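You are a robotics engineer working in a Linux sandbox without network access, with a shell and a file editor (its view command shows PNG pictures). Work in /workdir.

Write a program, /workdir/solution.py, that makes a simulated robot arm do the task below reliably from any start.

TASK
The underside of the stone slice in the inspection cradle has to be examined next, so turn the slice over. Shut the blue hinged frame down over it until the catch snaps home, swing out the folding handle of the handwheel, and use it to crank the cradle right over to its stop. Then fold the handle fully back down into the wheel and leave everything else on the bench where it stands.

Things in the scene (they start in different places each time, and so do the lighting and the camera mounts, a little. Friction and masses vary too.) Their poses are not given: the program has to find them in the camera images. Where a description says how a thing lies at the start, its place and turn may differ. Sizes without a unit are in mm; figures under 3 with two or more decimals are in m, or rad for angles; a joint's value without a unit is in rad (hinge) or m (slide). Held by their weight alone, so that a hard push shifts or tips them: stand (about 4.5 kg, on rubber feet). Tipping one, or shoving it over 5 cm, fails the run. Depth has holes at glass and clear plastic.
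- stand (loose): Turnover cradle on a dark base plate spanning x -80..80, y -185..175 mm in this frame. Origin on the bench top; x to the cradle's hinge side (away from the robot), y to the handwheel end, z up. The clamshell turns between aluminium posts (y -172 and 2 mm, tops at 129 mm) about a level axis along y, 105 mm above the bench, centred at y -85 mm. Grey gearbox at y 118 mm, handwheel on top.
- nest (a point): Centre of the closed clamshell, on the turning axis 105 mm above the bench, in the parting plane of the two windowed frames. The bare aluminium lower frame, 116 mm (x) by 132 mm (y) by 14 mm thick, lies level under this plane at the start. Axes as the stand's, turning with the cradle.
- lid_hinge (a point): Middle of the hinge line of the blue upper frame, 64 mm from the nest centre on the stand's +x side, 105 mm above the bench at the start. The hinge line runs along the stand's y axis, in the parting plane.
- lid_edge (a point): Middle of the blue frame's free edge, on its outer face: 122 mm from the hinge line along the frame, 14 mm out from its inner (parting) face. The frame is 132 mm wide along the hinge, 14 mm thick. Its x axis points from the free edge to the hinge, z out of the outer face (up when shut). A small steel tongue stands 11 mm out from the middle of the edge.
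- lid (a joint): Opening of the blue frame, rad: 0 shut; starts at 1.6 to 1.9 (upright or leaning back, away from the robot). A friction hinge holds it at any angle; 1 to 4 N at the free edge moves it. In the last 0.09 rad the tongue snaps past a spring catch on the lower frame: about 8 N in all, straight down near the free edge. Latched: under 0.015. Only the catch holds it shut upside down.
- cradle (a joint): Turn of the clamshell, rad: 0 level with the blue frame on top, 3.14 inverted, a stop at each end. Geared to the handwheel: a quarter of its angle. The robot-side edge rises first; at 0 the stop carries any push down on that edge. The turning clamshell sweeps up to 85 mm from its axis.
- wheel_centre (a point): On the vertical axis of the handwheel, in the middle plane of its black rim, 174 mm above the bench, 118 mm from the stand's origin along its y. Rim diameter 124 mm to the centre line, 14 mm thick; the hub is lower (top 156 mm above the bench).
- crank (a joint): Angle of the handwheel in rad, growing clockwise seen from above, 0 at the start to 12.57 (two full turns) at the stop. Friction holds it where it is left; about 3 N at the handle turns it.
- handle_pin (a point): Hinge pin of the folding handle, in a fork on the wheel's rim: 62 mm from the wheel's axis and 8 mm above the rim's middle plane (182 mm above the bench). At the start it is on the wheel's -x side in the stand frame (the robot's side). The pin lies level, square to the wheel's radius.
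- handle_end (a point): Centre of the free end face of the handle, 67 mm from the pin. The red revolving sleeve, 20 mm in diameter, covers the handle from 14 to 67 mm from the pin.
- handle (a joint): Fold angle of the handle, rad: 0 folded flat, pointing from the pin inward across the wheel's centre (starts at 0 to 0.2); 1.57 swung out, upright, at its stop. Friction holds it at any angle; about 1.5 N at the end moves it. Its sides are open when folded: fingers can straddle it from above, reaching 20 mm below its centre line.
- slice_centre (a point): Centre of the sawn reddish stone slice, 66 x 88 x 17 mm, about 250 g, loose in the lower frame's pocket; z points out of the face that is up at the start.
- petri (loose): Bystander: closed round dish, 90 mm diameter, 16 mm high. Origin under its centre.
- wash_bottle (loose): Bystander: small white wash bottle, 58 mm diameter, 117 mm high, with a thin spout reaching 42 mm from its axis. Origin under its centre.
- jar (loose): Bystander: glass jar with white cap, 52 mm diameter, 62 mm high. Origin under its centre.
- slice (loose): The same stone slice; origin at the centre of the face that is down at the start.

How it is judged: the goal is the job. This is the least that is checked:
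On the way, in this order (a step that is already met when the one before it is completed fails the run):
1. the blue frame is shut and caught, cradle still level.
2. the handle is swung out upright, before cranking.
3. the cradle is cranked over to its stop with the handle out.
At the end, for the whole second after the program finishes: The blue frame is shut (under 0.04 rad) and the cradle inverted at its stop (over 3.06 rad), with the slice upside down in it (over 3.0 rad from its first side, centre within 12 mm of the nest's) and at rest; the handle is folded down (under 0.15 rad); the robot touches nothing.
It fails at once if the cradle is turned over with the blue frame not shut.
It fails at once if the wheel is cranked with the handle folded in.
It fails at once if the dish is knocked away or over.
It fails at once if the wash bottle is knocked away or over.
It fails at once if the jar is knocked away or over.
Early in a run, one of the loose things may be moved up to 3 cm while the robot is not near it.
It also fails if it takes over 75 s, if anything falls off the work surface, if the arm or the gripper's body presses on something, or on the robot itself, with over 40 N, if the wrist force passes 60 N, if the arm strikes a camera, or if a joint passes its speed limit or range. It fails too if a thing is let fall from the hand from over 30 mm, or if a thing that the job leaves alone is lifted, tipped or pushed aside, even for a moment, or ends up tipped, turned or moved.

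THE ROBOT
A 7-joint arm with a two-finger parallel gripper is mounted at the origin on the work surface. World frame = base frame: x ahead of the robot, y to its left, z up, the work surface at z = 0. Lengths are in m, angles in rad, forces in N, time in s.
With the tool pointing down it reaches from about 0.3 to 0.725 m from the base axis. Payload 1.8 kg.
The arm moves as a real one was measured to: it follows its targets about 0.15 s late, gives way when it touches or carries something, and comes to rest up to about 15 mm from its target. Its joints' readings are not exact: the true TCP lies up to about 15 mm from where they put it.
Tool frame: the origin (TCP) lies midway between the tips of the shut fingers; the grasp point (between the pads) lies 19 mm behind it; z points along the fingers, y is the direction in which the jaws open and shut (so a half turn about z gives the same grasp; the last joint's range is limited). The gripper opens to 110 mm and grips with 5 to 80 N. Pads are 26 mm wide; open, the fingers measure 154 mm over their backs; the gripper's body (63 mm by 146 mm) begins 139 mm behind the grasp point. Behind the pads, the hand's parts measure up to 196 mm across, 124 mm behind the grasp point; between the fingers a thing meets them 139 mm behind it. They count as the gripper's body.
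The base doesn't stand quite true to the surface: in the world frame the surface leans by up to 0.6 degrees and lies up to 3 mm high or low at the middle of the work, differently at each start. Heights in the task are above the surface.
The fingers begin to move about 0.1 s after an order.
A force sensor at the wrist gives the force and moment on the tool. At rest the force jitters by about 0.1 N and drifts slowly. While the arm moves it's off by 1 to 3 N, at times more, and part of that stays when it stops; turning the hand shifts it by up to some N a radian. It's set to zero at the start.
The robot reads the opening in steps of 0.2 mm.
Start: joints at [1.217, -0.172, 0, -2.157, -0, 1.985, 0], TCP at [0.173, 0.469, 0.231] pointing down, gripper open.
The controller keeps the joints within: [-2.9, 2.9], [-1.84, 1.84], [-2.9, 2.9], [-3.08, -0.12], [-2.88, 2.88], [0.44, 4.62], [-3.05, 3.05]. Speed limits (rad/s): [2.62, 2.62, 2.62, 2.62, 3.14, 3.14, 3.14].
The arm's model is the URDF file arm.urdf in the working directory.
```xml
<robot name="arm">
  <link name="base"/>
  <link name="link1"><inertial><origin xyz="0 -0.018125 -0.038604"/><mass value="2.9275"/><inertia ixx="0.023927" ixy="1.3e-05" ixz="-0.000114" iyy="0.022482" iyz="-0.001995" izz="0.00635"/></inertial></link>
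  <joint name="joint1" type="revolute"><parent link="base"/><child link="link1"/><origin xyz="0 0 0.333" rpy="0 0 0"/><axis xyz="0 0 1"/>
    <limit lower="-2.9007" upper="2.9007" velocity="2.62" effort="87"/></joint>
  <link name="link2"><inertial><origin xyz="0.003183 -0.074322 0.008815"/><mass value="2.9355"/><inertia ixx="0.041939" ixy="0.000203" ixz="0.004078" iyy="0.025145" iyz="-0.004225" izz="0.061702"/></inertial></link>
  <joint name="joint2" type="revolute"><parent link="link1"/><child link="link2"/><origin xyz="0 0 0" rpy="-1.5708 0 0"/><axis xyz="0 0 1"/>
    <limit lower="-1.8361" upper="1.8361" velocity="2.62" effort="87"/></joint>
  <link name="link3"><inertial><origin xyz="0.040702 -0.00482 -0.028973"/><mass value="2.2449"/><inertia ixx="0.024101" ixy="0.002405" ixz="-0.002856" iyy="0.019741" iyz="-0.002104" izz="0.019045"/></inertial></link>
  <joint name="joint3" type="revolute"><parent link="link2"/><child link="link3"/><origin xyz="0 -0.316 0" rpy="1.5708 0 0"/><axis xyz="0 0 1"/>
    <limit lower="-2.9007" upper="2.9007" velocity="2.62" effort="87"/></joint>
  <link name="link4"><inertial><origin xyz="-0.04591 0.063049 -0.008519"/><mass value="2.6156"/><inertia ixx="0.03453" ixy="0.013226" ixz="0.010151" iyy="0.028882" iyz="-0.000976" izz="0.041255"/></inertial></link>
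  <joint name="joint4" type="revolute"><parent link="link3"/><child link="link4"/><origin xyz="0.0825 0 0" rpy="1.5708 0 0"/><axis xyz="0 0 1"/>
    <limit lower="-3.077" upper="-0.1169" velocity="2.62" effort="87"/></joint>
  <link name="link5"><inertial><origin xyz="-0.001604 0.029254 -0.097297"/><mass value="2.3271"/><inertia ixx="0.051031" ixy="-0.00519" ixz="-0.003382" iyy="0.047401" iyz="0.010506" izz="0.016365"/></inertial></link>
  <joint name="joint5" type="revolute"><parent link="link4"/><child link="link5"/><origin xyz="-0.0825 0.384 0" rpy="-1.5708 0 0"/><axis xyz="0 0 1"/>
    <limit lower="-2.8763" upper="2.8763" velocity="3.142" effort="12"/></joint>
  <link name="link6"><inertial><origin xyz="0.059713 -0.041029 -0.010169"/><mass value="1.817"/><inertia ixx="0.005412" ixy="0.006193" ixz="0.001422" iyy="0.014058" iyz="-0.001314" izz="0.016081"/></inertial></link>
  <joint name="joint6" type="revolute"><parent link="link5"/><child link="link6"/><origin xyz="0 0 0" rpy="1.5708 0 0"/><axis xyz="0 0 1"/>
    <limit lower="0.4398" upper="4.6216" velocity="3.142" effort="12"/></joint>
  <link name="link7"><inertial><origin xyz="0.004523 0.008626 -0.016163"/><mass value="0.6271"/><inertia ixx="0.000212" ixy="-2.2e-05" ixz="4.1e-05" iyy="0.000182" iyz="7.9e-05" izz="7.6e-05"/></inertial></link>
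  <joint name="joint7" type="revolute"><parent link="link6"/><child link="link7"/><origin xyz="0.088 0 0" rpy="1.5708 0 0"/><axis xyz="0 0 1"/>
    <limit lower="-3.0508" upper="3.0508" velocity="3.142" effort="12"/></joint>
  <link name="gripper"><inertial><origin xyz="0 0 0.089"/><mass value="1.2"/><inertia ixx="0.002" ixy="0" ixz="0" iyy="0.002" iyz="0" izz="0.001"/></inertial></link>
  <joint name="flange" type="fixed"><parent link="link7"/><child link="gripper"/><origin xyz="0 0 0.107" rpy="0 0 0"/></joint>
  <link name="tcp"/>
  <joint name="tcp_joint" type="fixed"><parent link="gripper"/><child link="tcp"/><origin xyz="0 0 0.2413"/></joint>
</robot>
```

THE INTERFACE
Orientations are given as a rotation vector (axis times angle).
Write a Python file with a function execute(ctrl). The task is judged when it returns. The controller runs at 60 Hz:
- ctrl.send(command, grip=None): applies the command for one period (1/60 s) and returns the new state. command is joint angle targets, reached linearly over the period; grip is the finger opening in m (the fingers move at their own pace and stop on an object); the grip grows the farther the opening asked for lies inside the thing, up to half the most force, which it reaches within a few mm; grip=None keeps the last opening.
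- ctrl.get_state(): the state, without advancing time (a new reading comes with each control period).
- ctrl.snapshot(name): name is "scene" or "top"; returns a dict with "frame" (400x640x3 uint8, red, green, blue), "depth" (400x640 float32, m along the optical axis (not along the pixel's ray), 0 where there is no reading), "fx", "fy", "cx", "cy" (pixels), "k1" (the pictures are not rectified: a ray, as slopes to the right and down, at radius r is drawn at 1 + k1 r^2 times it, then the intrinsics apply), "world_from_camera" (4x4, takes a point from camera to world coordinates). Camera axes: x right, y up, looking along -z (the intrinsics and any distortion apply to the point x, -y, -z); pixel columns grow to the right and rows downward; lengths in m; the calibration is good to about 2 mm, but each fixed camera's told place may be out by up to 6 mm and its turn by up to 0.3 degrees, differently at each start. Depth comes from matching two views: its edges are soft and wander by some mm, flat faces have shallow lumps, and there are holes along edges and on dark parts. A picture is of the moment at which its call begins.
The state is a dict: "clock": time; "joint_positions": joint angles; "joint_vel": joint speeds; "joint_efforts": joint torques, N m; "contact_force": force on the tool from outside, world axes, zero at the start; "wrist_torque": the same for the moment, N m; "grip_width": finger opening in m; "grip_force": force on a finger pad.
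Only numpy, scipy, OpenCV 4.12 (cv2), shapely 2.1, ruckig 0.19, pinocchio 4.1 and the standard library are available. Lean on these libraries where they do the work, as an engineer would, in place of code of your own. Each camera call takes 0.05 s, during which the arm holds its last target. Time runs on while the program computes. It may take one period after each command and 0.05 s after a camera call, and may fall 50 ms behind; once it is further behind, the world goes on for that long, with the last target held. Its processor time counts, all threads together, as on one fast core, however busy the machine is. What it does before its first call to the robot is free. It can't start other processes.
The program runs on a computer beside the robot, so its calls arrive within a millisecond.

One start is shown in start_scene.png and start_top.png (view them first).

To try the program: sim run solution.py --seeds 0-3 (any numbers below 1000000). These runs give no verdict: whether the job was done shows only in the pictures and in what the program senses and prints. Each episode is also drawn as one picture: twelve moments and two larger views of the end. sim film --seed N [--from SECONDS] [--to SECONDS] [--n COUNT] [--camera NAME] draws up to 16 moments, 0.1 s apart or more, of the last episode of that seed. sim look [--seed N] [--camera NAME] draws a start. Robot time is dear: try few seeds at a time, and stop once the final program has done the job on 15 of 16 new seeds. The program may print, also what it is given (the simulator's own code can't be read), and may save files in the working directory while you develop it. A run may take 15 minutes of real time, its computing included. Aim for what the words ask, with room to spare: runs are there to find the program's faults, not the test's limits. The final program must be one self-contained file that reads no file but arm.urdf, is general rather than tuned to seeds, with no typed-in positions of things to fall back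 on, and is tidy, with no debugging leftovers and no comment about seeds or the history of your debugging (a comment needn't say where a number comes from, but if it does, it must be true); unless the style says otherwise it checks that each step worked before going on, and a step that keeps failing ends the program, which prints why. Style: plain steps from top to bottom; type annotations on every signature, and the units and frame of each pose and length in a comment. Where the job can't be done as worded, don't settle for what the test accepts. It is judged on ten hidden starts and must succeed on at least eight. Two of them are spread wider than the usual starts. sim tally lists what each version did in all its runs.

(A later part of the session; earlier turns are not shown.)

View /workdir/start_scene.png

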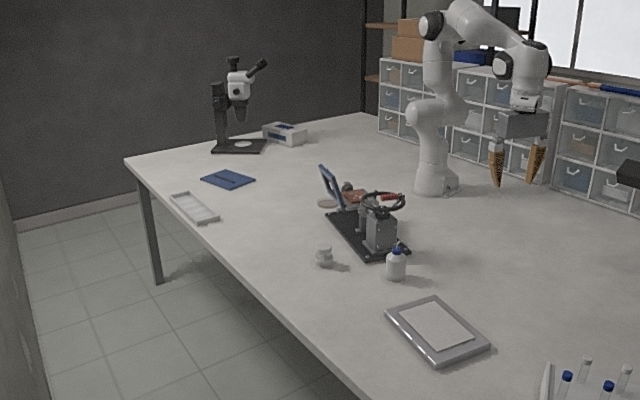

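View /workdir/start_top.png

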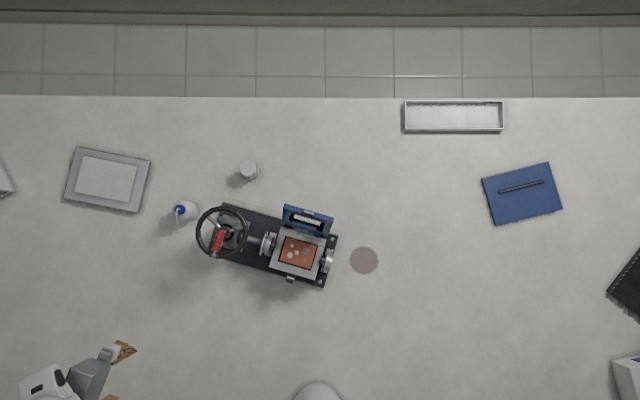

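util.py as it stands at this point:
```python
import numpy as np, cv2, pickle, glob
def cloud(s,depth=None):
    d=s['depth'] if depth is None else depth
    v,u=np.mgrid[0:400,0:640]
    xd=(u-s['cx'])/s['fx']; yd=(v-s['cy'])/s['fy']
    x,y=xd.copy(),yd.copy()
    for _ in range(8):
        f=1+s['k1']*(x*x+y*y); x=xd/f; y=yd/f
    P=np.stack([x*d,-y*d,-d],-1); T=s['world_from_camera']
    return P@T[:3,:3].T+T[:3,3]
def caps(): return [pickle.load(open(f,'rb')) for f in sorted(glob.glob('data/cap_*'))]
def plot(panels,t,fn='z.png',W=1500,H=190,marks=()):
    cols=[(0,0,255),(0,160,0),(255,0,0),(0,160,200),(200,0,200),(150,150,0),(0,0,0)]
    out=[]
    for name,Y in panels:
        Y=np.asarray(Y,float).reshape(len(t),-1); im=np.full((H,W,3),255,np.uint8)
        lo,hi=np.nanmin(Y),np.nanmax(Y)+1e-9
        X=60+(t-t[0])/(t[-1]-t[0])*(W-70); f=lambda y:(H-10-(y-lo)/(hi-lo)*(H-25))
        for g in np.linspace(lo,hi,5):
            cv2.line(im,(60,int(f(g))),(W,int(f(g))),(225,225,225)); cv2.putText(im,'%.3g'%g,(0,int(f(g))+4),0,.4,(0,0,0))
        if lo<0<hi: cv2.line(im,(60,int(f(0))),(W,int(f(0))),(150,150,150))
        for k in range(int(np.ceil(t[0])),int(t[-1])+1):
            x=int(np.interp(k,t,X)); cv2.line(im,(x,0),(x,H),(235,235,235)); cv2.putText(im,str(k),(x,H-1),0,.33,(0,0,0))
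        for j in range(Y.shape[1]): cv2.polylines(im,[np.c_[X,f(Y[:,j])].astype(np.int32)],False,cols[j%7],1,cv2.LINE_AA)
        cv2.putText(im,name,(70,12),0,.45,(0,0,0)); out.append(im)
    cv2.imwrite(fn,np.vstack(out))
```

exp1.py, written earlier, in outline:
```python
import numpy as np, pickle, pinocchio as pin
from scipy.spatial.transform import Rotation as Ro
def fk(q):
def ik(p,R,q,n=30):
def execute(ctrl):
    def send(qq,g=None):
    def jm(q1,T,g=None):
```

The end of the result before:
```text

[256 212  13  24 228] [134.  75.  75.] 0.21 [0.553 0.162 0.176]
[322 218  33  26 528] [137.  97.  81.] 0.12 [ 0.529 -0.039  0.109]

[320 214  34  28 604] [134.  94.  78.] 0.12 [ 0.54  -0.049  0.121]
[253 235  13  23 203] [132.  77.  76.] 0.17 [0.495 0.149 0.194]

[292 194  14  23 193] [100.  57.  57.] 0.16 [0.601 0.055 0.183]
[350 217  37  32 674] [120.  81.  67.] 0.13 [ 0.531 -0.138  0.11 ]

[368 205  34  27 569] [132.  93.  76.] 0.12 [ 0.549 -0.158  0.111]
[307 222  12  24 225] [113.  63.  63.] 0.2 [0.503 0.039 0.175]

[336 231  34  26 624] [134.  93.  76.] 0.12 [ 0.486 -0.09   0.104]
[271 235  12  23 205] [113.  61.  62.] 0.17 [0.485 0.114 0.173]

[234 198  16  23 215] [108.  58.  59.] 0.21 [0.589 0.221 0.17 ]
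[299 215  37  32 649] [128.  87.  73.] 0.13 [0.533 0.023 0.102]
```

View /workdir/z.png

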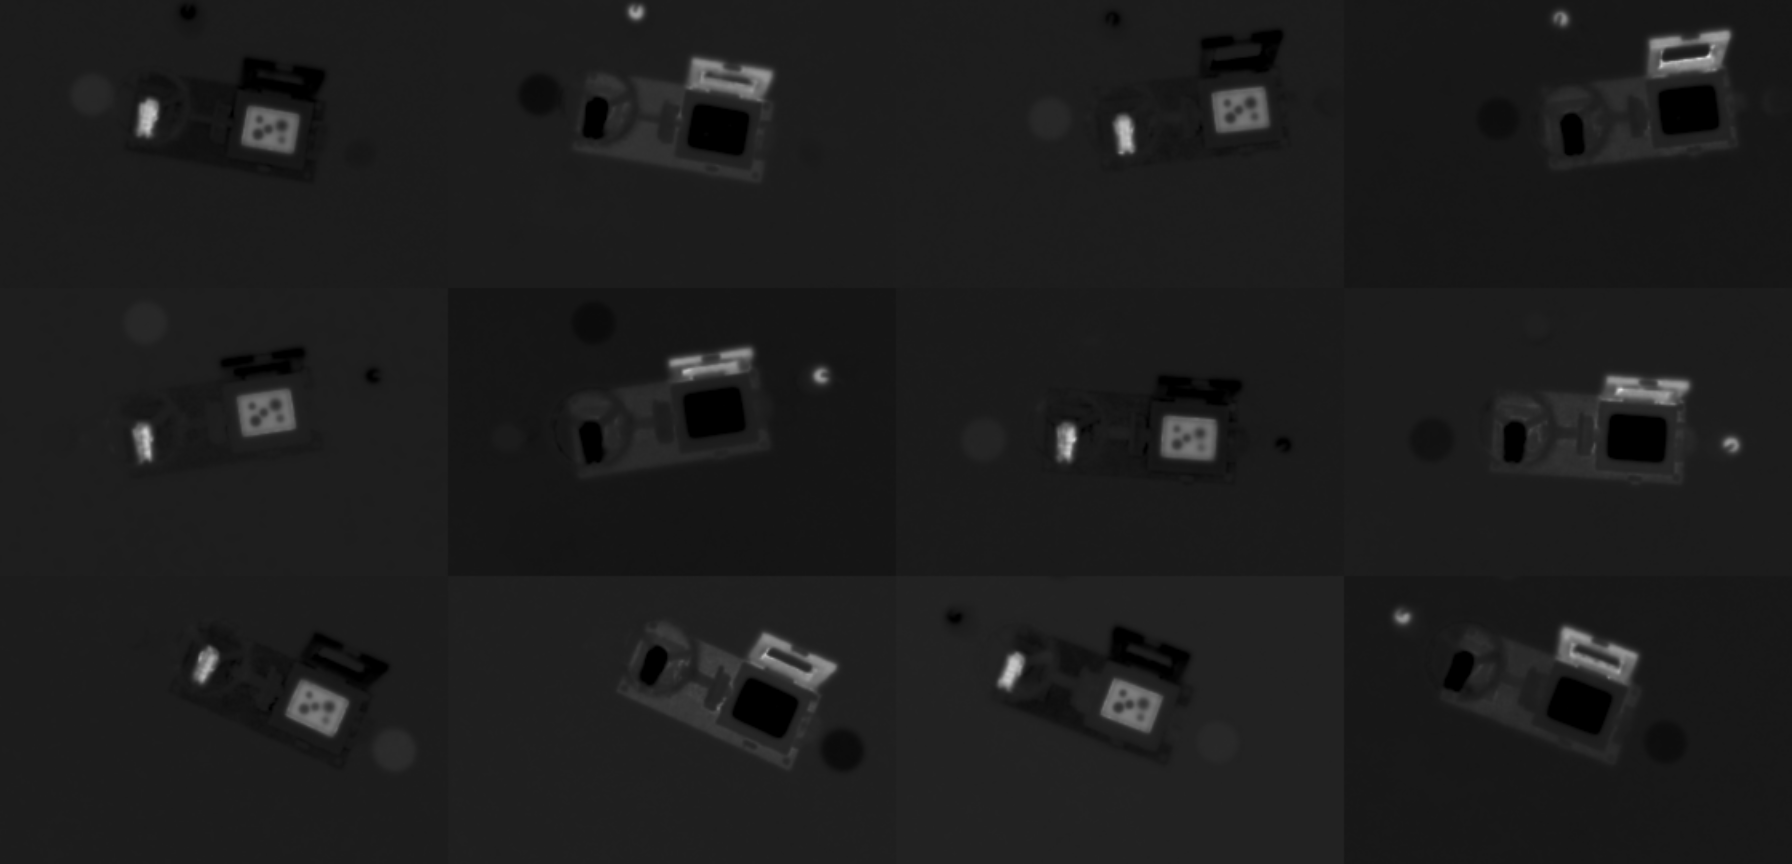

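```bash
cd /workdir; cat > solution.py <<'E'
"""Turn the stone slice over: shut the frame, swing the handle out, crank, fold the handle.

The top camera finds the stand, three touches on the wheel's rim tie it to the arm's own
joint readings, and the rest is done along the mechanism's arcs with a compliant servo.

Units are m, rad, N and s. "World" is the robot's base frame. "Stand" is the stand's frame:
origin on the bench, x to the hinge side, y to the handwheel, z up.
"""
from collections import deque
from itertools import permutations
from typing import Any, Callable, Iterator, NamedTuple

import cv2
import numpy as np
import pinocchio as pin
import ruckig

Array = np.ndarray
DT = 1 / 60  # control period, s
X, Y, Z = np.eye(3)

# The mechanism: points (m, stand frame) and lengths (m).
SLICE_TOP = np.array([0.0, -0.085, 0.110])
HINGE = np.array([0.064, -0.085, 0.105])
LID_THICKNESS = 0.014
WHEEL = np.array([0.0, 0.118, 0.174])
RIM_RADIUS = 0.062  # to its centre line
RIM_HALF_THICKNESS = 0.007
PIN = np.array([-0.062, 0.118, 0.182])  # at both ends of the wheel's travel
SLEEVE_MIDDLE = PIN + np.array([0.0405, 0.0, 0.004])  # folded, raised by 0.1 rad
SLEEVE_RADIUS = 0.010
CRANK_TRAVEL = 4 * np.pi  # rad

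# The hand: lengths in m.
FINGER_HALF_WIDTH = 0.013
STRADDLE = 0.044  # opening that clears the sleeve
CLEAR_HEIGHT = 0.262  # TCP height over the open frame and the upright handle, stand frame
LEVER = 0.050  # from the pin to where the sleeve is pinched
PINCH_DEPTH = 0.011  # fingertips below the pinched point


class StepFailed(Exception):
    """A step did not have the effect it should have."""


# ---------------------------------------------------------------- seeing

class Patch(NamedTuple):
    """A reddish patch in a picture."""
    outline: Array  # rays through its convex outline, world frame, per m of depth
    height: float  # m, world frame, from the depth picture


def pixel_rays(shot: dict, pixels: Array) -> Array:
    """Rays (world frame, per m of depth) through pixels given as (column, row)."""
    matrix = np.array([[shot["fx"], 0, shot["cx"]], [0, shot["fy"], shot["cy"]], [0, 0, 1]])
    slopes = cv2.undistortPoints(pixels.astype(float).reshape(-1, 1, 2), matrix,
                                 np.array([shot["k1"], 0, 0, 0])).reshape(-1, 2)
    rays = np.c_[slopes[:, 0], -slopes[:, 1], -np.ones(len(slopes))]
    return rays @ shot["world_from_camera"][:3, :3].T


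def reddish_patches(shot: dict) -> list[Patch]:
    """The patches that are redder than the bench, such as the slice and the sleeve."""
    red, green, blue = cv2.split(cv2.GaussianBlur(shot["frame"].astype(np.float32), (0, 0), 0.7))
    redness = (red - green) / (red + green + blue + 10)
    redness -= np.median(redness[::4, ::4])
    count, labels, stats, _ = cv2.connectedComponentsWithStats((redness > 0.06).astype(np.uint8))
    patches = []
    for label in range(1, count):
        if not 60 < stats[label, cv2.CC_STAT_AREA] < 2000:
            continue
        rows, columns = np.nonzero(labels == label)
        pixels, level = np.c_[columns, rows], redness[rows, columns]
        depth = shot["depth"][rows, columns]
        if np.count_nonzero(depth) < 10:
            continue
        heights = shot["world_from_camera"][2, 3] + pixel_rays(shot, pixels)[:, 2] * depth
        hull = cv2.convexHull(pixels[level > 0.5 * np.percentile(level, 80)].astype(np.int32))
        patches.append(Patch(pixel_rays(shot, hull), float(np.median(heights[depth > 0]))))
    return patches


def centre_and_area(shot: dict, patch: Patch, height: float) -> tuple[Array, float]:
    """Centre (m, world frame) and area (m^2) of a patch that lies level at this height (m)."""
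    eye = shot["world_from_camera"][:3, 3]
    outline = eye + patch.outline * (height - eye[2]) / patch.outline[:, 2:]
    moments = cv2.moments((outline[:, :2] * 1000).astype(np.float32))
    area = max(moments["m00"], 1.0)
    return np.array([moments["m10"] / area / 1000, moments["m01"] / area / 1000, height]), area / 1e6


def find_stand(shot: dict) -> pin.SE3:
    """The stand's pose (m, world frame) from the slice and the folded handle, seen from above."""
    span = (SLEEVE_MIDDLE - SLICE_TOP)[:2]
    for stone, sleeve in permutations(reddish_patches(shot), 2):
        if abs(stone.height - SLICE_TOP[2]) > 0.035 or abs(sleeve.height - SLEEVE_MIDDLE[2]) > 0.04:
            continue
        stone_at, stone_area = centre_and_area(shot, stone, SLICE_TOP[2])
        sleeve_at, sleeve_area = centre_and_area(shot, sleeve, SLEEVE_MIDDLE[2])
        seen = (sleeve_at - stone_at)[:2]
        if (abs(np.linalg.norm(seen) - np.linalg.norm(span)) < 0.012
                and 0.004 < stone_area < 0.0075 and 0.0006 < sleeve_area < 0.002):
            turn = pin.exp3(Z * (np.arctan2(seen[1], seen[0]) - np.arctan2(span[1], span[0])))
            return pin.SE3(turn, sleeve_at - turn @ SLEEVE_MIDDLE)
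    raise StepFailed("the slice and the folded handle are not both in sight")


# ---------------------------------------------------------------- moving

def progress(length: float, speed: float, acceleration: float) -> Iterator[float]:
    """Fractions 0..1 of a path, one per period, from rest to rest. Units are those of `length`."""
    request = ruckig.InputParameter(1)
    request.target_position = [length]
    request.max_velocity = [speed]
    request.max_acceleration = [acceleration]
    request.max_jerk = [8 * acceleration]
    profile = ruckig.Trajectory(1)
    ruckig.Ruckig(1).calculate(request, profile)
    for time in np.arange(DT, profile.duration, DT):
        yield profile.at_time(time)[0][0] / length
    yield 1.0


def hand_down(yaw: float = 0.0, lean: float = 0.0) -> Array:
    """Tool orientation in the stand frame: fingers down, jaws along y, then turned by `yaw`
    about z, with the tips leaning to +x by `lean` (rad)."""
    return pin.exp3(Z * yaw) @ pin.exp3(-Y * lean) @ np.diag([1.0, -1.0, -1.0])


class Arm:
    """Cartesian servo. Positions (m), orientations and forces (N) are in the stand frame.

    An integrator takes out the error left by the arm's friction. It also yields to the
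    wrist force by `give` (m/N), which makes the hand a soft spring around its path.
    """

    LAG = 9  # periods by which the arm follows its targets
    INTEGRAL_GAIN = 4.0  # 1/s
    PROPORTIONAL_GAIN = 0.4
    TRIM_LIMIT = np.array([0.03] * 3 + [0.12] * 3)  # m and rad, world frame
    JOINTS = [0, 1, 3, 4, 5, 6]  # the third joint keeps its start angle

    def __init__(self, ctrl: Any) -> None:
        self.model = pin.buildModelFromUrdf("arm.urdf")
        self.data = self.model.createData()
        self.tcp = self.model.getFrameId("tcp")
        self.ctrl = ctrl
        self.state = ctrl.get_state()
        self.command = np.array(self.state["joint_positions"])  # rad
        self.stand = pin.SE3.Identity()  # m, world frame as the joint readings have it
        self.goals = deque([self.forward(self.command)] * self.LAG, maxlen=self.LAG)  # m, world
        self.trim = np.zeros(6)  # m and rad, world frame
        self.readings = deque([np.zeros(3)], maxlen=10)  # N, world frame
        self.force_zero = np.zeros(3)  # N, world frame
        self.opening = self.state["grip_width"]  # m
        self.give = 0.0  # m/N

    def forward(self, joints: Array) -> pin.SE3:
        """TCP pose (m, world frame) at these joint angles."""
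        pin.framesForwardKinematics(self.model, self.data, joints)
        return self.data.oMf[self.tcp].copy()

    @property
    def position(self) -> Array:
        """Where the TCP is (m, stand frame)."""
        return self.stand.actInv(self.forward(self.state["joint_positions"])).translation.copy()

    @property
    def goal(self) -> pin.SE3:
        """Where the TCP was last sent (m, stand frame)."""
        return self.stand.actInv(self.goals[-1])

    @property
    def force(self) -> Array:
        """Force on the tool since the last taring, lightly smoothed (N, stand frame)."""
        return self.stand.rotation.T @ (np.mean(list(self.readings)[-3:], axis=0) - self.force_zero)

    def tare(self) -> None:
        """Zero the force; the hand must be at rest and touch nothing."""
        self.force_zero = np.mean(self.readings, axis=0)

    def step(self, position: Array, rotation: Array) -> None:
        """Servo towards a TCP pose (m, stand frame) for one period."""
        goal, due = self.stand * pin.SE3(rotation, position), self.goals[0]
        self.goals.append(goal)
        now = self.forward(self.state["joint_positions"])
        error = np.r_[due.translation - now.translation, pin.log3(due.rotation @ now.rotation.T)]
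        yielding = np.r_[self.give * (self.stand.rotation @ self.force), np.zeros(3)]
        self.trim = np.clip(self.trim + self.INTEGRAL_GAIN * DT * (error + yielding),
                            -self.TRIM_LIMIT, self.TRIM_LIMIT)
        shift = self.trim + self.PROPORTIONAL_GAIN * error
        self.send(pin.SE3(pin.exp3(shift[3:]) @ goal.rotation, goal.translation + shift[:3]))

    def send(self, target: pin.SE3) -> None:
        """Command a TCP pose (m, world frame), keeping inside the joints' speeds and ranges."""
        joints = self.command.copy()
        for _ in range(3):
            pose = self.forward(joints)
            error = np.r_[target.translation - pose.translation,
                          pin.log3(target.rotation @ pose.rotation.T)]
            jacobian = pin.computeFrameJacobian(self.model, self.data, joints, self.tcp,
                                                pin.LOCAL_WORLD_ALIGNED)[:, self.JOINTS]
            joints[self.JOINTS] += np.linalg.solve(jacobian.T @ jacobian + 1e-3 * np.eye(6),
                                                   jacobian.T @ error)
        change = joints - self.command
        change /= max(1.0, np.max(np.abs(change) / (0.7 * DT * self.model.velocityLimit)))
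        self.command = np.clip(self.command + change, self.model.lowerPositionLimit + 0.05,
                               self.model.upperPositionLimit - 0.05)
        self.state = self.ctrl.send(self.command, self.opening)
        self.readings.append(np.array(self.state["contact_force"]))

    def hold(self, duration: float) -> None:
        """Keep the present goal for this long (s)."""
        goal = self.goal
        for _ in range(round(duration / DT)):
            self.step(goal.translation, goal.rotation)

    def settle(self) -> None:
        """Wait until the TCP has arrived, for 0.7 s at most."""
        self.hold(0.2)
        for _ in range(30):
            if np.linalg.norm(self.position - self.goal.translation) < 0.0015:
                return
            self.hold(DT)

    def relax(self) -> None:
        """Make the place where the TCP is its goal."""
        here = self.stand * pin.SE3(self.goal.rotation, self.position)
        self.goals.extend([here] * self.LAG)

    def move(self, target: Array, rotation: Array | None = None, speed: float = 0.35,
             limit: float = 15.0) -> None:
        """Go straight to `target` (m, stand frame); a force over `limit` (N) is a collision."""
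        start = self.goal
        turn = np.zeros(3) if rotation is None else pin.log3(rotation @ start.rotation.T)
        travel = target - start.translation
        length = max(np.linalg.norm(travel), 0.2 * np.linalg.norm(turn), 1e-4)
        for part in progress(length, speed, 1.0):
            self.step(start.translation + part * travel, pin.exp3(part * turn) @ start.rotation)
            if np.linalg.norm(self.force) > limit:
                self.relax()
                raise StepFailed("the hand ran into something")

    def follow(self, path: Callable[[float], tuple[Array, Array]], start: float, end: float,
               speed: float, limit: float) -> bool:
        """Follow path(angle) -> (position in m, orientation), stand frame, at `speed` (rad/s).
        Stops early and returns False if the force passes `limit` (N)."""
        for part in progress(abs(end - start), speed, 3 * speed):
            self.step(*path(start + part * (end - start)))
            if np.linalg.norm(self.force) > limit:
                self.relax()
                return False
        return True

    def touch(self, direction: Array, reach: float, force: float, speed: float = 0.025) -> Array:
        """Creep along `direction` for up to `reach` (m) until `force` (N) resists.
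        Returns the TCP's position then (m, stand frame)."""
        start = self.goal
        for distance in np.arange(0.0, reach, speed * DT):
            self.step(start.translation + distance * direction, start.rotation)
            if -self.force @ direction > force:
                self.relax()
                return self.position
        raise StepFailed("the fingers met nothing where they should have")

    def release(self) -> None:
        """Let go of the sleeve."""
        self.relax()
        self.opening = STRADDLE
        self.hold(0.3)
        self.give = 0.0

    def pinch(self, squeeze: float) -> None:
        """Shut the jaws gently on the sleeve until a pad carries `squeeze` (N).
        The hand yields sideways, so that it ends up centred on the sleeve."""
        self.tare()
        self.give = 0.001
        goal = self.goal
        while self.state["grip_force"] < squeeze and self.opening > 0.008:
            self.opening -= (0.03 if self.opening > 0.023 else 0.012) * DT
            goal.translation[1] += 0.006 * DT * self.force[1]
            self.step(goal.translation, goal.rotation)
        for _ in range(15):
            goal.translation[1] += 0.006 * DT * self.force[1]
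            self.step(goal.translation, goal.rotation)
        if abs(self.state["grip_width"] - 2 * SLEEVE_RADIUS) > 0.005:
            raise StepFailed("the fingers did not shut on the handle")


# ---------------------------------------------------------------- the job

def at_height(point: Array, height: float) -> Array:
    """The point (m) straight over or under `point` at `height` (m), in the same frame."""
    return np.array([point[0], point[1], height])


def locate_stand(arm: Arm) -> None:
    """Find the stand in the top picture, then correct its place by touching the wheel's rim."""
    # Look from afar, then again from beside the wheel, in case the stand has been moved.
    arm.opening = 0.0
    arm.stand = find_stand(arm.ctrl.snapshot("top"))
    beside = arm.stand.rotation.T @ np.array([-0.07, 0.17, 0.0])  # m, from the wheel, stand frame
    arm.move(at_height(WHEEL + beside, 0.25), hand_down(-np.pi / 4))
    arm.stand = find_stand(arm.ctrl.snapshot("top"))

    # Touch the rim from two directions at right angles, either side of the handle's fork.
    contact_radius = RIM_RADIUS + RIM_HALF_THICKNESS + FINGER_HALF_WIDTH  # m, of the TCP
    for yaw in (-np.pi / 4, np.pi / 4):
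        inward = pin.exp3(Z * yaw) @ X
        start = WHEEL - (contact_radius + 0.026) * inward
        arm.move(at_height(start, 0.225), hand_down(yaw))
        arm.move(at_height(start, WHEEL[2] - 0.022), speed=0.15, limit=9.0)
        arm.settle()
        arm.tare()
        contact = arm.touch(inward, 0.056, 2.5)
        arm.stand *= pin.SE3(np.eye(3), inward * ((contact - WHEEL) @ inward + contact_radius))
        arm.move(contact * Z + (WHEEL - (contact_radius + 0.012) * inward) * (1 - Z))
        arm.move(at_height(arm.goal.translation, 0.225 if yaw < 0 else 0.207))

    # Touch it from above.
    arm.move(at_height(WHEEL - RIM_RADIUS * inward, 0.207))
    arm.settle()
    arm.tare()
    contact = arm.touch(-Z, 0.052, 2.5)
    arm.stand *= pin.SE3(np.eye(3), Z * (contact[2] - WHEEL[2] - RIM_HALF_THICKNESS))


def lid_push_pose(angle: float) -> tuple[Array, Array]:
    """TCP pose (m, stand frame) that puts a corner of the shut fingertips on the frame's outer
    face at this opening (rad): near the free edge, and to one side of the tongue and catch."""
    along = np.array([-np.cos(angle), 0.0, np.sin(angle)])
    outward = np.array([np.sin(angle), 0.0, np.cos(angle)])
    corner = HINGE + np.interp(angle, [0.6, 1.6], [0.112, 0.104]) * along + LID_THICKNESS * outward
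    rotation = hand_down(lean=np.interp(angle, [0.7, 2.0], [0.0, 0.3]))  # leaning extends the reach
    return corner + 0.030 * Y + FINGER_HALF_WIDTH * rotation[:, 0], rotation


def shut_lid(arm: Arm) -> None:
    """Push the blue frame over from behind and press it past the catch."""
    behind, rotation = lid_push_pose(2.12)
    arm.move(at_height(arm.goal.translation, CLEAR_HEIGHT))
    arm.move(at_height(behind, CLEAR_HEIGHT), rotation)
    arm.move(behind, speed=0.2, limit=9.0)
    arm.settle()
    arm.tare()
    if not arm.follow(lid_push_pose, 2.12, 0.17, 0.75, 12.0):
        raise StepFailed("the frame jammed on its way down")
    gap = arm.touch(-Z, 0.045, 18.0)[2] - HINGE[2] - LID_THICKNESS  # m
    print(f"frame pressed down, fingertips {gap * 1000:+.1f} mm from its shut height")
    if abs(gap) > 0.004:
        raise StepFailed("the frame did not go down into its catch")


def handle_pinch_pose(angle: float) -> tuple[Array, Array]:
    """TCP pose (m, stand frame) that pinches the sleeve at this fold angle (rad)."""
    return PIN + LEVER * np.array([np.cos(angle), 0.0, np.sin(angle)]) - PINCH_DEPTH * Z, hand_down()


def take_handle(arm: Arm, target: Array, squeeze: float) -> None:
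    """Lower the fingers around the sleeve to `target` (m, stand frame) and pinch it (N)."""
    arm.opening = STRADDLE
    arm.move(at_height(target, arm.goal.translation[2]), hand_down())
    arm.move(target, speed=0.12, limit=9.0)
    arm.settle()
    arm.pinch(squeeze)
    print("pinched", (arm.position - target) * 1000, arm.state["grip_width"], arm.state["grip_force"])
    arm.stand *= pin.SE3(np.eye(3), Y * (arm.position[1] - PIN[1]))


def swing_handle_out(arm: Arm) -> None:
    """Pinch the sleeve lightly and let it pivot between the pads as it is lifted upright."""
    arm.move(at_height(arm.goal.translation, 0.225))
    take_handle(arm, handle_pinch_pose(0.1)[0], 6.0)
    ok = arm.follow(handle_pinch_pose, 0.1, np.pi / 2, 0.6, 12.0)
    arm.hold(0.3)
    print("lifted", ok, (arm.position - PIN) * 1000)
    arm.release()


def execute(ctrl: Any) -> None:
    """Do the job."""
    arm = Arm(ctrl)
    try:
        locate_stand(arm)
        shut_lid(arm)
        swing_handle_out(arm)
        arm.move(at_height(arm.goal.translation, 0.3))
    except StepFailed as failure:
        print(f"Stopped: {failure}")
E
cat > dbg.py <<'E'
import sys, pickle, time, numpy as np
sys.path.insert(0,'.')
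import solution as S
def execute(ctrl):
    L=[]; shots=[]; old=S.Arm.send
    def send(self,t):
        old(self,t); L.append(dict(self.state,pos=self.position,goal=self.goal.translation.copy(),F=self.force,trim=self.trim.copy(),op=self.opening,stand=self.stand.homogeneous.copy()))
    S.Arm.send=send
    def wrap(n):
        f=getattr(S,n)
        def g(*a,**k):
            r=f(*a,**k)
            if n=='find_stand': print('  seen',(r.translation*1e3).round(1),'yaw %.3f'%np.arctan2(r.rotation[1,0],r.rotation[0,0]),'t %.1f'%ctrl.get_state()['clock'])
            else: print('  [%s done t=%.1f]'%(n,ctrl.get_state()['clock']),(a[0].stand.translation*1e3).round(1))
            return r
        setattr(S,n,g)
    for n in 'find_stand locate_stand shut_lid swing_handle_out crank_over fold_handle'.split():
        if hasattr(S,n): wrap(n)
    try: S.execute(ctrl)
    finally:
        shots={n:ctrl.snapshot(n) for n in('top','scene')}
        fn='data/log_%d.pkl'%(time.time_ns()//1000%10**10); pickle.dump((L,shots),open(fn,'wb')); print(fn)
E
cat > pl.py <<'E'
from util import *
import sys,os
fn=sys.argv[1] if sys.argv[1]!='-' else max(glob.glob('data/log_*'),key=os.path.getmtime)
L,S=pickle.load(open(fn,'rb')); a,b=map(float,sys.argv[2:4])
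L=[l for l in L if a<=l['clock']<=b]; g=lambda k:np.array([l[k] for l in L]); t=g('clock')
G=g('goal'); Gd=np.array([np.interp(t-.15,t,G[:,i]) for i in range(3)]).T
plot([('pos mm (x r,y g,z b)',g('pos')*1e3),('err',np.clip((g('pos')-Gd)*1e3,-15,15)),('F',g('F')),('trim',g('trim')[:,:3]*1e3),('grip w, op mm, force',np.c_[np.clip(g('grip_width')*1e3,0,46),np.clip(g('op')*1e3,0,46),g('grip_force')])],t,H=220)
E
python -c "
from util import *; import solution as S,time
for d in caps():
  for s in d['top']:
    t=time.time(); T=S.find_stand(s); print((T.translation*1e3).round(1),np.arctan2(T.rotation[1,0],T.rotation[0,0]).round(3),round(time.time()-t,3),[(round(p.height,3),round(S.centre_and_area(s,p,p.height)[1]*1e6)) for p in S.reddish_patches(s)])
"
```

```text
[545.8  43.8   0. ] -0.204 0.021 [(0.17, 1391), (0.108, 6217)]
[545.8  43.8   0. ] -0.204 0.006 [(0.167, 1398), (0.107, 6232)]
[545.8  43.5   0. ] -0.204 0.006 [(0.17, 1432), (0.108, 6213)]
[531.1  35.7   0. ] 0.138 0.006 [(0.121, 6208), (0.191, 1129)]
[531.1  35.8   0. ] 0.138 0.006 [(0.121, 6223), (0.191, 1138)]
[531.1  35.7   0. ] 0.138 0.006 [(0.122, 6204), (0.19, 1130)]
[568.  -61.3   0. ] -0.426 0.006 [(0.178, 1306), (0.109, 6445)]
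[567.9 -61.3   0. ] -0.425 0.006 [(0.173, 1316), (0.11, 6448)]
[568.  -61.3   0. ] -0.425 0.005 [(0.175, 1312), (0.109, 6448)]
[536.9 -74.4   0. ] 0.148 0.006 [(0.11, 6420), (0.171, 1371), (0.261, 436)]
[536.8 -74.5   0. ] 0.147 0.006 [(0.11, 6378), (0.169, 1372), (0.264, 418)]
[536.9 -74.    0. ] 0.145 0.006 [(0.111, 6385), (0.174, 1317), (0.26, 419)]
[493.   -6.2   0. ] -0.087 0.005 [(0.104, 6227), (0.169, 1193)]
[493.   -6.4   0. ] -0.087 0.005 [(0.104, 6245), (0.175, 1222)]
[492.8  -6.3   0. ] -0.084 0.005 [(0.104, 6255), (0.176, 1209)]
[563.7 102.9   0. ] -0.357 0.005 [(0.166, 1283), (0.102, 6414)]
[563.6 102.7   0. ] -0.356 0.005 [(0.171, 1293), (0.103, 6411)]
[563.6 102.7   0. ] -0.356 0.005 [(0.172, 1291), (0.103, 6409)]
```

```bash
cd /workdir; sim run dbg.py --seeds 0; python pl.py - 0 75
```

View /workdir/z.png

```text
seed 0: ran (21.97 s)
  peaks (forces smoothed over 0.04 s; joint_speed as a share of its limit): {'wrist_N': 26.79, 'joint_speed': 0.71}
  printed:
      seen [531.1  35.7   0. ] yaw 0.138 t 0.1
      seen [531.3  35.5   0. ] yaw 0.138 t 1.6
      [locate_stand done t=13.3] [534.   32.9   9.5]
    frame pressed down, fingertips +7.0 mm from its shut height
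    Stopped: the frame did not go down into its catch
    data/log_7339084803.pkl
seed 0 drawn, picture: /workdir/pics/film_8_0.png
1 run
```

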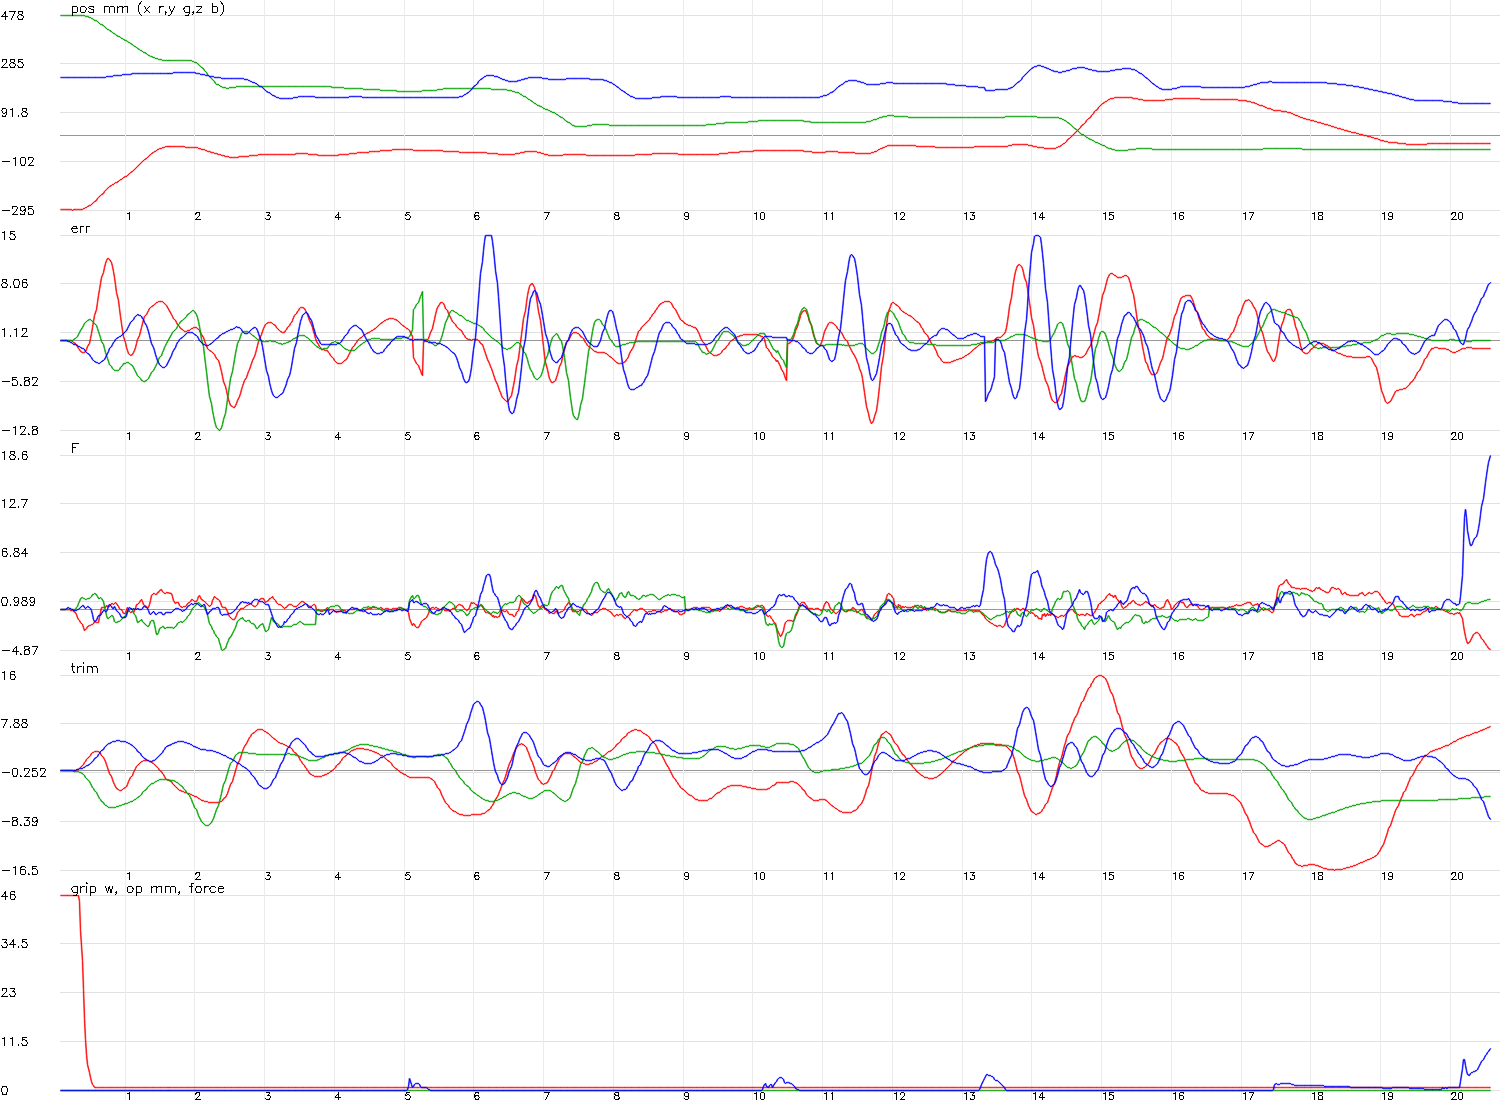

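```bash
cd /workdir; sim film --seed 0 --from 12.5 --to 21 --n 12; python - <<'E'
from util import *
L,S=pickle.load(open('data/log_7339084803.pkl','rb'))
for l in L:
    if l['clock']>19.2 or 12.9<l['clock']<13.4: 
        if round(l['clock']*60)%3==0: print(round(l['clock'],2),(l['pos']*1e3).round(1),l['F'].round(1),l['wrist_torque'].round(2),round(l['grip_force'],1))
cv2.imwrite('z.png',cv2.resize(S['scene']['frame'][130:290,260:500,::-1],None,fx=5,fy=5,interpolation=cv2.INTER_CUBIC))
E
```

View /workdir/z.png

```text
picture: /workdir/pics/part_0_0.png
12.95 [-46.5  73.4 199.4] [-0.2 -0.4 -0. ] [-0.04 -0.03 -0.02] 0.0
13.0 [-46.3  73.4 198.1] [-0.1 -0.5  0.2] [-0.05 -0.01  0.  ] 0.0
13.05 [-46.1  73.5 197. ] [-0.1 -0.4  0.1] [-0.06 -0.01 -0.  ] 0.0
13.1 [-45.7  73.5 196.1] [ 0.  -0.2  0.2] [-0.05 -0.01  0.  ] 0.0
13.15 [-45.3  73.5 195. ] [-0.1 -0.3  0.4] [-0.05 -0.02 -0.  ] 0.0
13.2 [-44.8  73.6 193.8] [-0.2 -0.2  0.5] [-0.06 -0.02  0.  ] 0.0
13.25 [-44.5  73.8 192.3] [-0.1 -0.3  0.4] [-0.05 -0.01 -0.01] 0.1
13.3 [-44.2  73.9 190.9] [-0.7 -0.5  2.4] [-0.21  0.32  0.01] 2.2
13.35 [-44.1  73.9 180.7] [-1.3 -0.8  6. ] [-0.33  0.44  0.01] 3.7
19.25 [-29.6 -54.  158.4] [-0.4  0.4  1.5] [-0.01  0.01 -0.01] 0.5
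19.3 [-31.4 -54.  154.3] [-0.8  0.3  1. ] [-0.03  0.11 -0.  ] 0.5
19.35 [-33. -54. 150.] [-0.8  0.   0.4] [ 0.    0.16 -0.01] 0.5
19.4 [-34.1 -54.1 145.8] [-0.8  0.2  0.1] [-0.    0.17 -0.01] 0.5
19.45 [-34.7 -54.2 142.4] [-0.6  0.4 -0. ] [-0.01  0.17 -0.01] 0.5
19.5 [-34.9 -54.3 139.9] [-0.7  0.3 -0.1] [0.01 0.17 0.  ] 0.4
19.55 [-34.6 -54.5 138.4] [-0.6  0.2 -0.1] [-0.02  0.17 -0.02] 0.4
19.6 [-34.1 -54.6 137.9] [-0.3  0.3 -0. ] [ 0.    0.17 -0.01] 0.4
19.65 [-33.4 -54.7 138.1] [-0.1  0.4  0.2] [-0.04  0.03 -0.  ] 0.1
19.7 [-32.6 -54.9 138.3] [ 0.2  0.2 -0.3] [-0.04 -0.04 -0.01] 0.0
19.75 [-32.1 -55.  138.4] [ 0.2  0.1 -0.1] [-0.02 -0.08 -0.01] 0.0
19.8 [-32.1 -55.  138.4] [ 0.3  0.2 -0.1] [-0.04 -0.06 -0.01] 0.0
19.85 [-32.2 -55.  138. ] [0.  0.  0.1] [-0.04 -0.06 -0.  ] 0.1
19.9 [-32.2 -55.  137.3] [-0.1 -0.   0.7] [-0.04 -0.01 -0.  ] 0.5
19.95 [-32.3 -55.  136.1] [-0.3 -0.1  1.2] [-0.08  0.13 -0.01] 0.5
20.0 [-32.6 -54.9 134.5] [-0.4 -0.1  1.1] [-0.09  0.18 -0.01] 0.5
20.05 [-32.7 -54.9 132.4] [-0.6  0.   0.7] [-0.06  0.2  -0.01] 0.5
20.1 [-32.6 -55.  130.1] [-0.4  0.   0.6] [-0.04  0.19  0.  ] 0.5
20.15 [-32.3 -55.  127.9] [-0.6 -0.1  1.6] [-0.02  0.46 -0.01] 2.0
20.2 [-32.2 -55.1 126.7] [-2.6  0.5 11. ] [ 0.07  1.4  -0.01] 7.1
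20.25 [-32.  -55.1 127.1] [-4.   0.9  9.5] [ 0.06  1.47 -0.01] 3.7
20.3 [-32.1 -55.1 127.1] [-3.4  0.8  7.7] [ 0.07  1.26 -0.  ] 4.1
20.35 [-32.2 -55.1 127. ] [-2.9  0.7  8.5] [0.07 1.12 0.  ] 4.4
20.4 [-32.2 -55.1 126.9] [-2.9  0.7  9.7] [ 0.1   1.22 -0.01] 5.2
20.45 [-32.2 -55.1 126.6] [-3.4  0.9 12.4] [ 0.13  1.53 -0.01] 6.8
20.5 [-32.2 -55.1 126.4] [-4.1  1.1 15.2] [ 0.16  1.77 -0.01] 8.1
20.55 [-32.2 -55.1 126.1] [-4.7  1.2 17.7] [ 0.16  2.01 -0.01] 9.2
```

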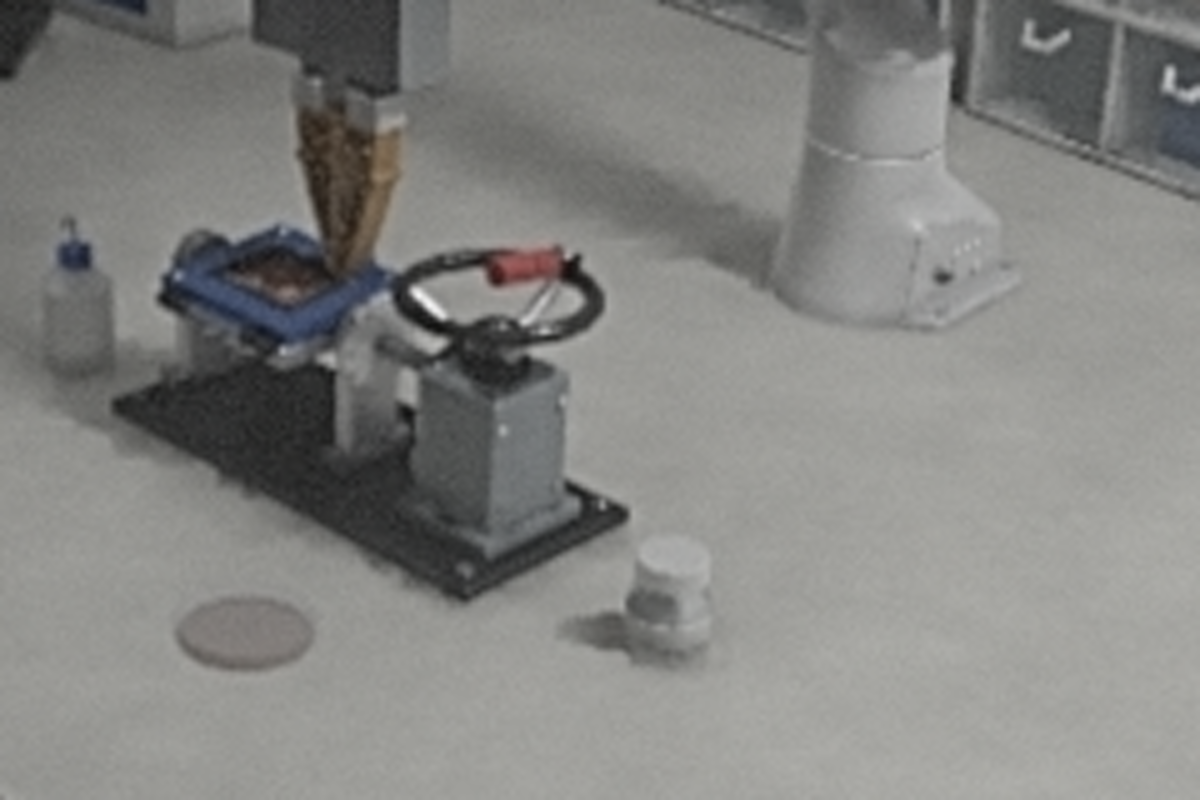

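```bash
cd /workdir; cat > ident.py <<'E'
from util import *
from exp1 import m,D,F,pin
L,S=pickle.load(open('data/exp1.pkl','rb'))
g=lambda k:np.array([l[k] for l in L]); t=g('clock'); q=g('joint_positions'); v=g('joint_vel'); c=g('cmd'); tau=g('joint_efforts')
ok=np.array([abs(l['contact_force'][2])<5 for l in L])&(t<17)
from scipy.signal import savgol_filter
a=savgol_filter(v,7,2,deriv=1,delta=1/60,axis=0)
G=np.array([pin.computeGeneralizedGravity(m,D,x).copy() for x in q]); ID=np.array([pin.rnea(m,D,x,y,z).copy() for x,y,z in zip(q,v,a)])
J=np.array([pin.computeFrameJacobian(m,D,x,F,pin.LOCAL_WORLD_ALIGNED).copy() for x in q])
from scipy.optimize import least_squares
for d in (0,1,2,3,4,5):
  for off in (0,.2413):
    Jx=J.copy()
    if off:
        for i,x in enumerate(q):
            pin.framesForwardKinematics(m,D,x); r=-off*D.oMf[F].rotation[:,2]; Jx[i,:3]=J[i,:3]-pin.skew(r)@J[i,3:]
    e=np.roll(c,d,0)-q; e[:d]=0
    cols=[]
    for j in range(7):
        for s in (e,-v,np.ones_like(v),np.tanh(v/.01),a):
            z=np.zeros_like(q); z[:,j]=s[:,j]; cols.append(z)
    for s in (e,-v):
        for k in (slice(0,3),slice(3,6)):
            cols.append(np.einsum('nij,nik,nk->nj',Jx[:,k],Jx[:,k],s))
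    for nm,y in (('tau',tau-G),('id',ID-G)):
        A=np.array([z[ok].ravel() for z in (cols if nm=='tau' else [z for i,z in enumerate(cols) if i>=35 or i%5!=4])]).T
        if nm=='id': continue
        x,*_=np.linalg.lstsq(A,y[ok].ravel(),rcond=None); print(d,off,nm,np.std(A@x-y[ok].ravel()).round(3),x[35:].round(1)); 
        if d in(2,): print(x[:35].reshape(7,5).T.round(2))
print('friction')
for j in range(7):
    A=np.c_[np.tanh(v[:,j]/.01),v[:,j],a[:,j],np.ones(len(t))][ok]; y=(tau-ID)[ok,j]; x=np.linalg.lstsq(A,y,rcond=None)[0]; print(j,x.round(2),np.std(A@x-y).round(2))
E
python ident.py
```

```text
0 0 tau 0.4 [ 1.727e+02 -1.600e+00  2.220e+01  1.000e-01]
0 0.2413 tau 0.264 [340.8   6.4  39.2   1.5]
1 0 tau 0.404 [185.6  -2.4  21.1   0. ]
1 0.2413 tau 0.231 [410.1   7.9  40.9   1.7]
2 0 tau 0.41 [ 1.94e+02 -3.30e+00  1.90e+01 -1.00e-01]
[[ 2.739e+01  3.290e+01  3.524e+01  1.011e+01  2.743e+01  2.109e+01
   1.476e+01]
 [ 5.090e+00  3.780e+00 -1.800e-01  7.000e-01  4.550e+00  2.730e+00
   1.850e+00]
 [-3.800e-01 -1.190e+00 -3.200e-01  4.400e-01  5.000e-02  2.000e-02
  -1.000e-02]
 [ 4.900e-01  5.600e-01  1.900e-01  4.600e-01  2.700e-01  9.000e-02
   2.500e-01]
 [ 8.700e-01  1.850e+00  8.900e-01  7.300e-01 -3.200e-01 -2.100e-01
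  -2.000e-02]]
2 0.2413 tau 0.19 [494.3   9.8  41.9   1.8]
[[ 3.151e+01  2.332e+01  5.125e+01  1.909e+01  3.228e+01  2.404e+01
   9.990e+00]
 [ 5.710e+00  4.900e+00  5.680e+00  4.790e+00  4.080e+00  2.670e+00
   1.200e+00]
 [-1.900e-01 -7.300e-01 -2.000e-01  1.900e-01  1.000e-02 -2.000e-02
  -4.000e-02]
 [ 2.100e-01  1.900e-01  1.300e-01  3.300e-01  1.400e-01  1.000e-01
   9.000e-02]
 [-6.000e-02  3.400e-01 -2.600e-01 -6.000e-02 -1.900e-01 -1.400e-01
  -1.000e-01]]
3 0 tau 0.419 [196.4  -4.2  16.2  -0.2]
3 0.2413 tau 0.144 [590.8  11.8  41.3   1.9]
4 0 tau 0.428 [192.7  -5.   12.8  -0.2]
4 0.2413 tau 0.1 [689.9  13.8  38.    2. ]
5 0 tau 0.437 [184.3  -5.6   9.2  -0.2]
5 0.2413 tau 0.089 [771.4  15.3  30.9   1.9]
friction
0 [ 0.74 -0.89  0.12 -0.32] 0.3
1 [ 1.13 -0.94  0.29 -1.67] 0.44
2 [ 0.72  0.02  0.26 -0.16] 0.37
3 [ 1.2  -1.38  0.01  0.76] 0.43
4 [ 0.86 -1.26  0.1   0.1 ] 0.32
5 [ 0.99 -0.02  0.03  0.01] 0.52
6 [ 0.52 -0.08  0.04  0.03] 0.22
```

```bash
cd /workdir; cat > fake.py <<'E'
import numpy as np, pinocchio as pin
from collections import deque
from exp1 import m,F
D=m.createData(); FG=m.getFrameId('gripper')
KQ=np.array([40,30,50,25,35,25,10.]);KD=np.array([4,6,5,5,3,2,1.]);KX=np.array([750.]*3+[15.]*3);KXD=np.array([37.]*3+[2.]*3)
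class Fake:
    def __init__(s,fr=(.6,1,.6,.9,.7,.8,.45),delay=16,arm=(.3,.3,.3,.3,.1,.1,.1),bias=(0,0,0,0,0,0,0)):
        s.q=np.array([1.217,-.168,0,-2.156,0,1.985,0]); s.v=np.zeros(7); s.c=s.q.copy(); s.buf=deque([s.c]*delay); s.t=0; s.fr=np.array(fr); s.A=np.diag(arm); s.b=np.array(bias); s.f=np.zeros(7); s.ext=None; s.F=np.zeros(3)
    def get_state(s): return dict(clock=s.t,joint_positions=s.q.copy(),joint_vel=s.v.copy(),contact_force=s.F.copy(),grip_width=.02,grip_force=0)
    def send(s,c,g=None):
        h=1/240
        for k in range(4):
            s.buf.append(s.c+(c-s.c)*(k+1)/4); u=s.buf.popleft()
            J=pin.computeFrameJacobian(m,D,s.q,FG,pin.LOCAL_WORLD_ALIGNED)
            K=J.T@(KX[:,None]*J)+np.diag(KQ); B=J.T@(KXD[:,None]*J)+np.diag(KD)
            M=pin.crba(m,D,s.q); M=np.triu(M)+np.triu(M,1).T+s.A
            tau=K@(u-s.q)+s.b
            if s.ext:
                Jt=pin.computeFrameJacobian(m,D,s.q,F,pin.LOCAL_WORLD_ALIGNED)[:3]; pin.framesForwardKinematics(m,D,s.q)
                s.F=s.ext(D.oMf[F].translation.copy(),Jt@s.v); tau=tau+Jt.T@s.F
            W=np.linalg.inv(M+h*B); v=W@(M@s.v+h*(tau+s.f))
            for _ in range(3):
                for j in range(7):
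                    n=np.clip(s.f[j]-v[j]/(h*W[j,j]),-s.fr[j],s.fr[j]); v+=h*W[:,j]*(n-s.f[j]); s.f[j]=n
            s.v=v; s.q=s.q+h*v
        s.c=c.copy(); s.t+=1/60; return s.get_state()
if __name__=='__main__':
    from util import *; from exp1 import fk
    from scipy.optimize import least_squares
    L,S=pickle.load(open('data/exp1.pkl','rb')); L=[l for l in L if l['clock']<11.5]
    Q=np.array([l['joint_positions'] for l in L]); P=np.array([fk(q)[0] for q in Q])
    def run(x,d):
        f=Fake(fr=x[:7],delay=d,bias=x[7:14]); q=np.array([f.send(l['cmd'])['joint_positions'] for l in L]); return q
    x=np.r_[.6,1,.6,.9,.7,.8,.45,np.zeros(7)]+.01
    def res(x,d):
        q=run(x,d); return np.r_[(q-Q).ravel()*.3,(np.array([fk(a)[0] for a in q])-P).ravel()]*1e3
    for d in (6,9,12,16):
        r=least_squares(res,x,args=(d,),diff_step=None,x_scale=1,max_nfev=4,jac=lambda x,d:np.array([(res(x+.04*e,d)-r0)/.04 for r0 in [res(x,d)] for e in np.eye(14)]).T); print(d,np.sqrt(np.mean(r.fun**2)),r.x.round(2),flush=True)
E
time python fake.py
```

```text
6 2.1747466853715363 [ 1.79  1.41  1.75  1.54  0.92  1.05  0.54  0.85  1.25  0.8  -0.47 -0.17
 -0.06 -0.17]
9 1.6170760425278194 [ 1.57  1.33  1.51  1.43  0.89  1.01  0.53  0.71  1.33  0.65 -0.56 -0.17
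 -0.05 -0.14]
12 1.0706436020485026 [ 1.35  1.25  1.26  1.32  0.85  0.98  0.51  0.58  1.4   0.5  -0.65 -0.16
 -0.04 -0.11]
16 0.43817902833605643 [ 1.03  1.14  0.93  1.17  0.8   0.94  0.5   0.39  1.5   0.3  -0.77 -0.15
 -0.02 -0.07]

real	1m28.151s
user	1m32.372s
sys	0m0.058s
```

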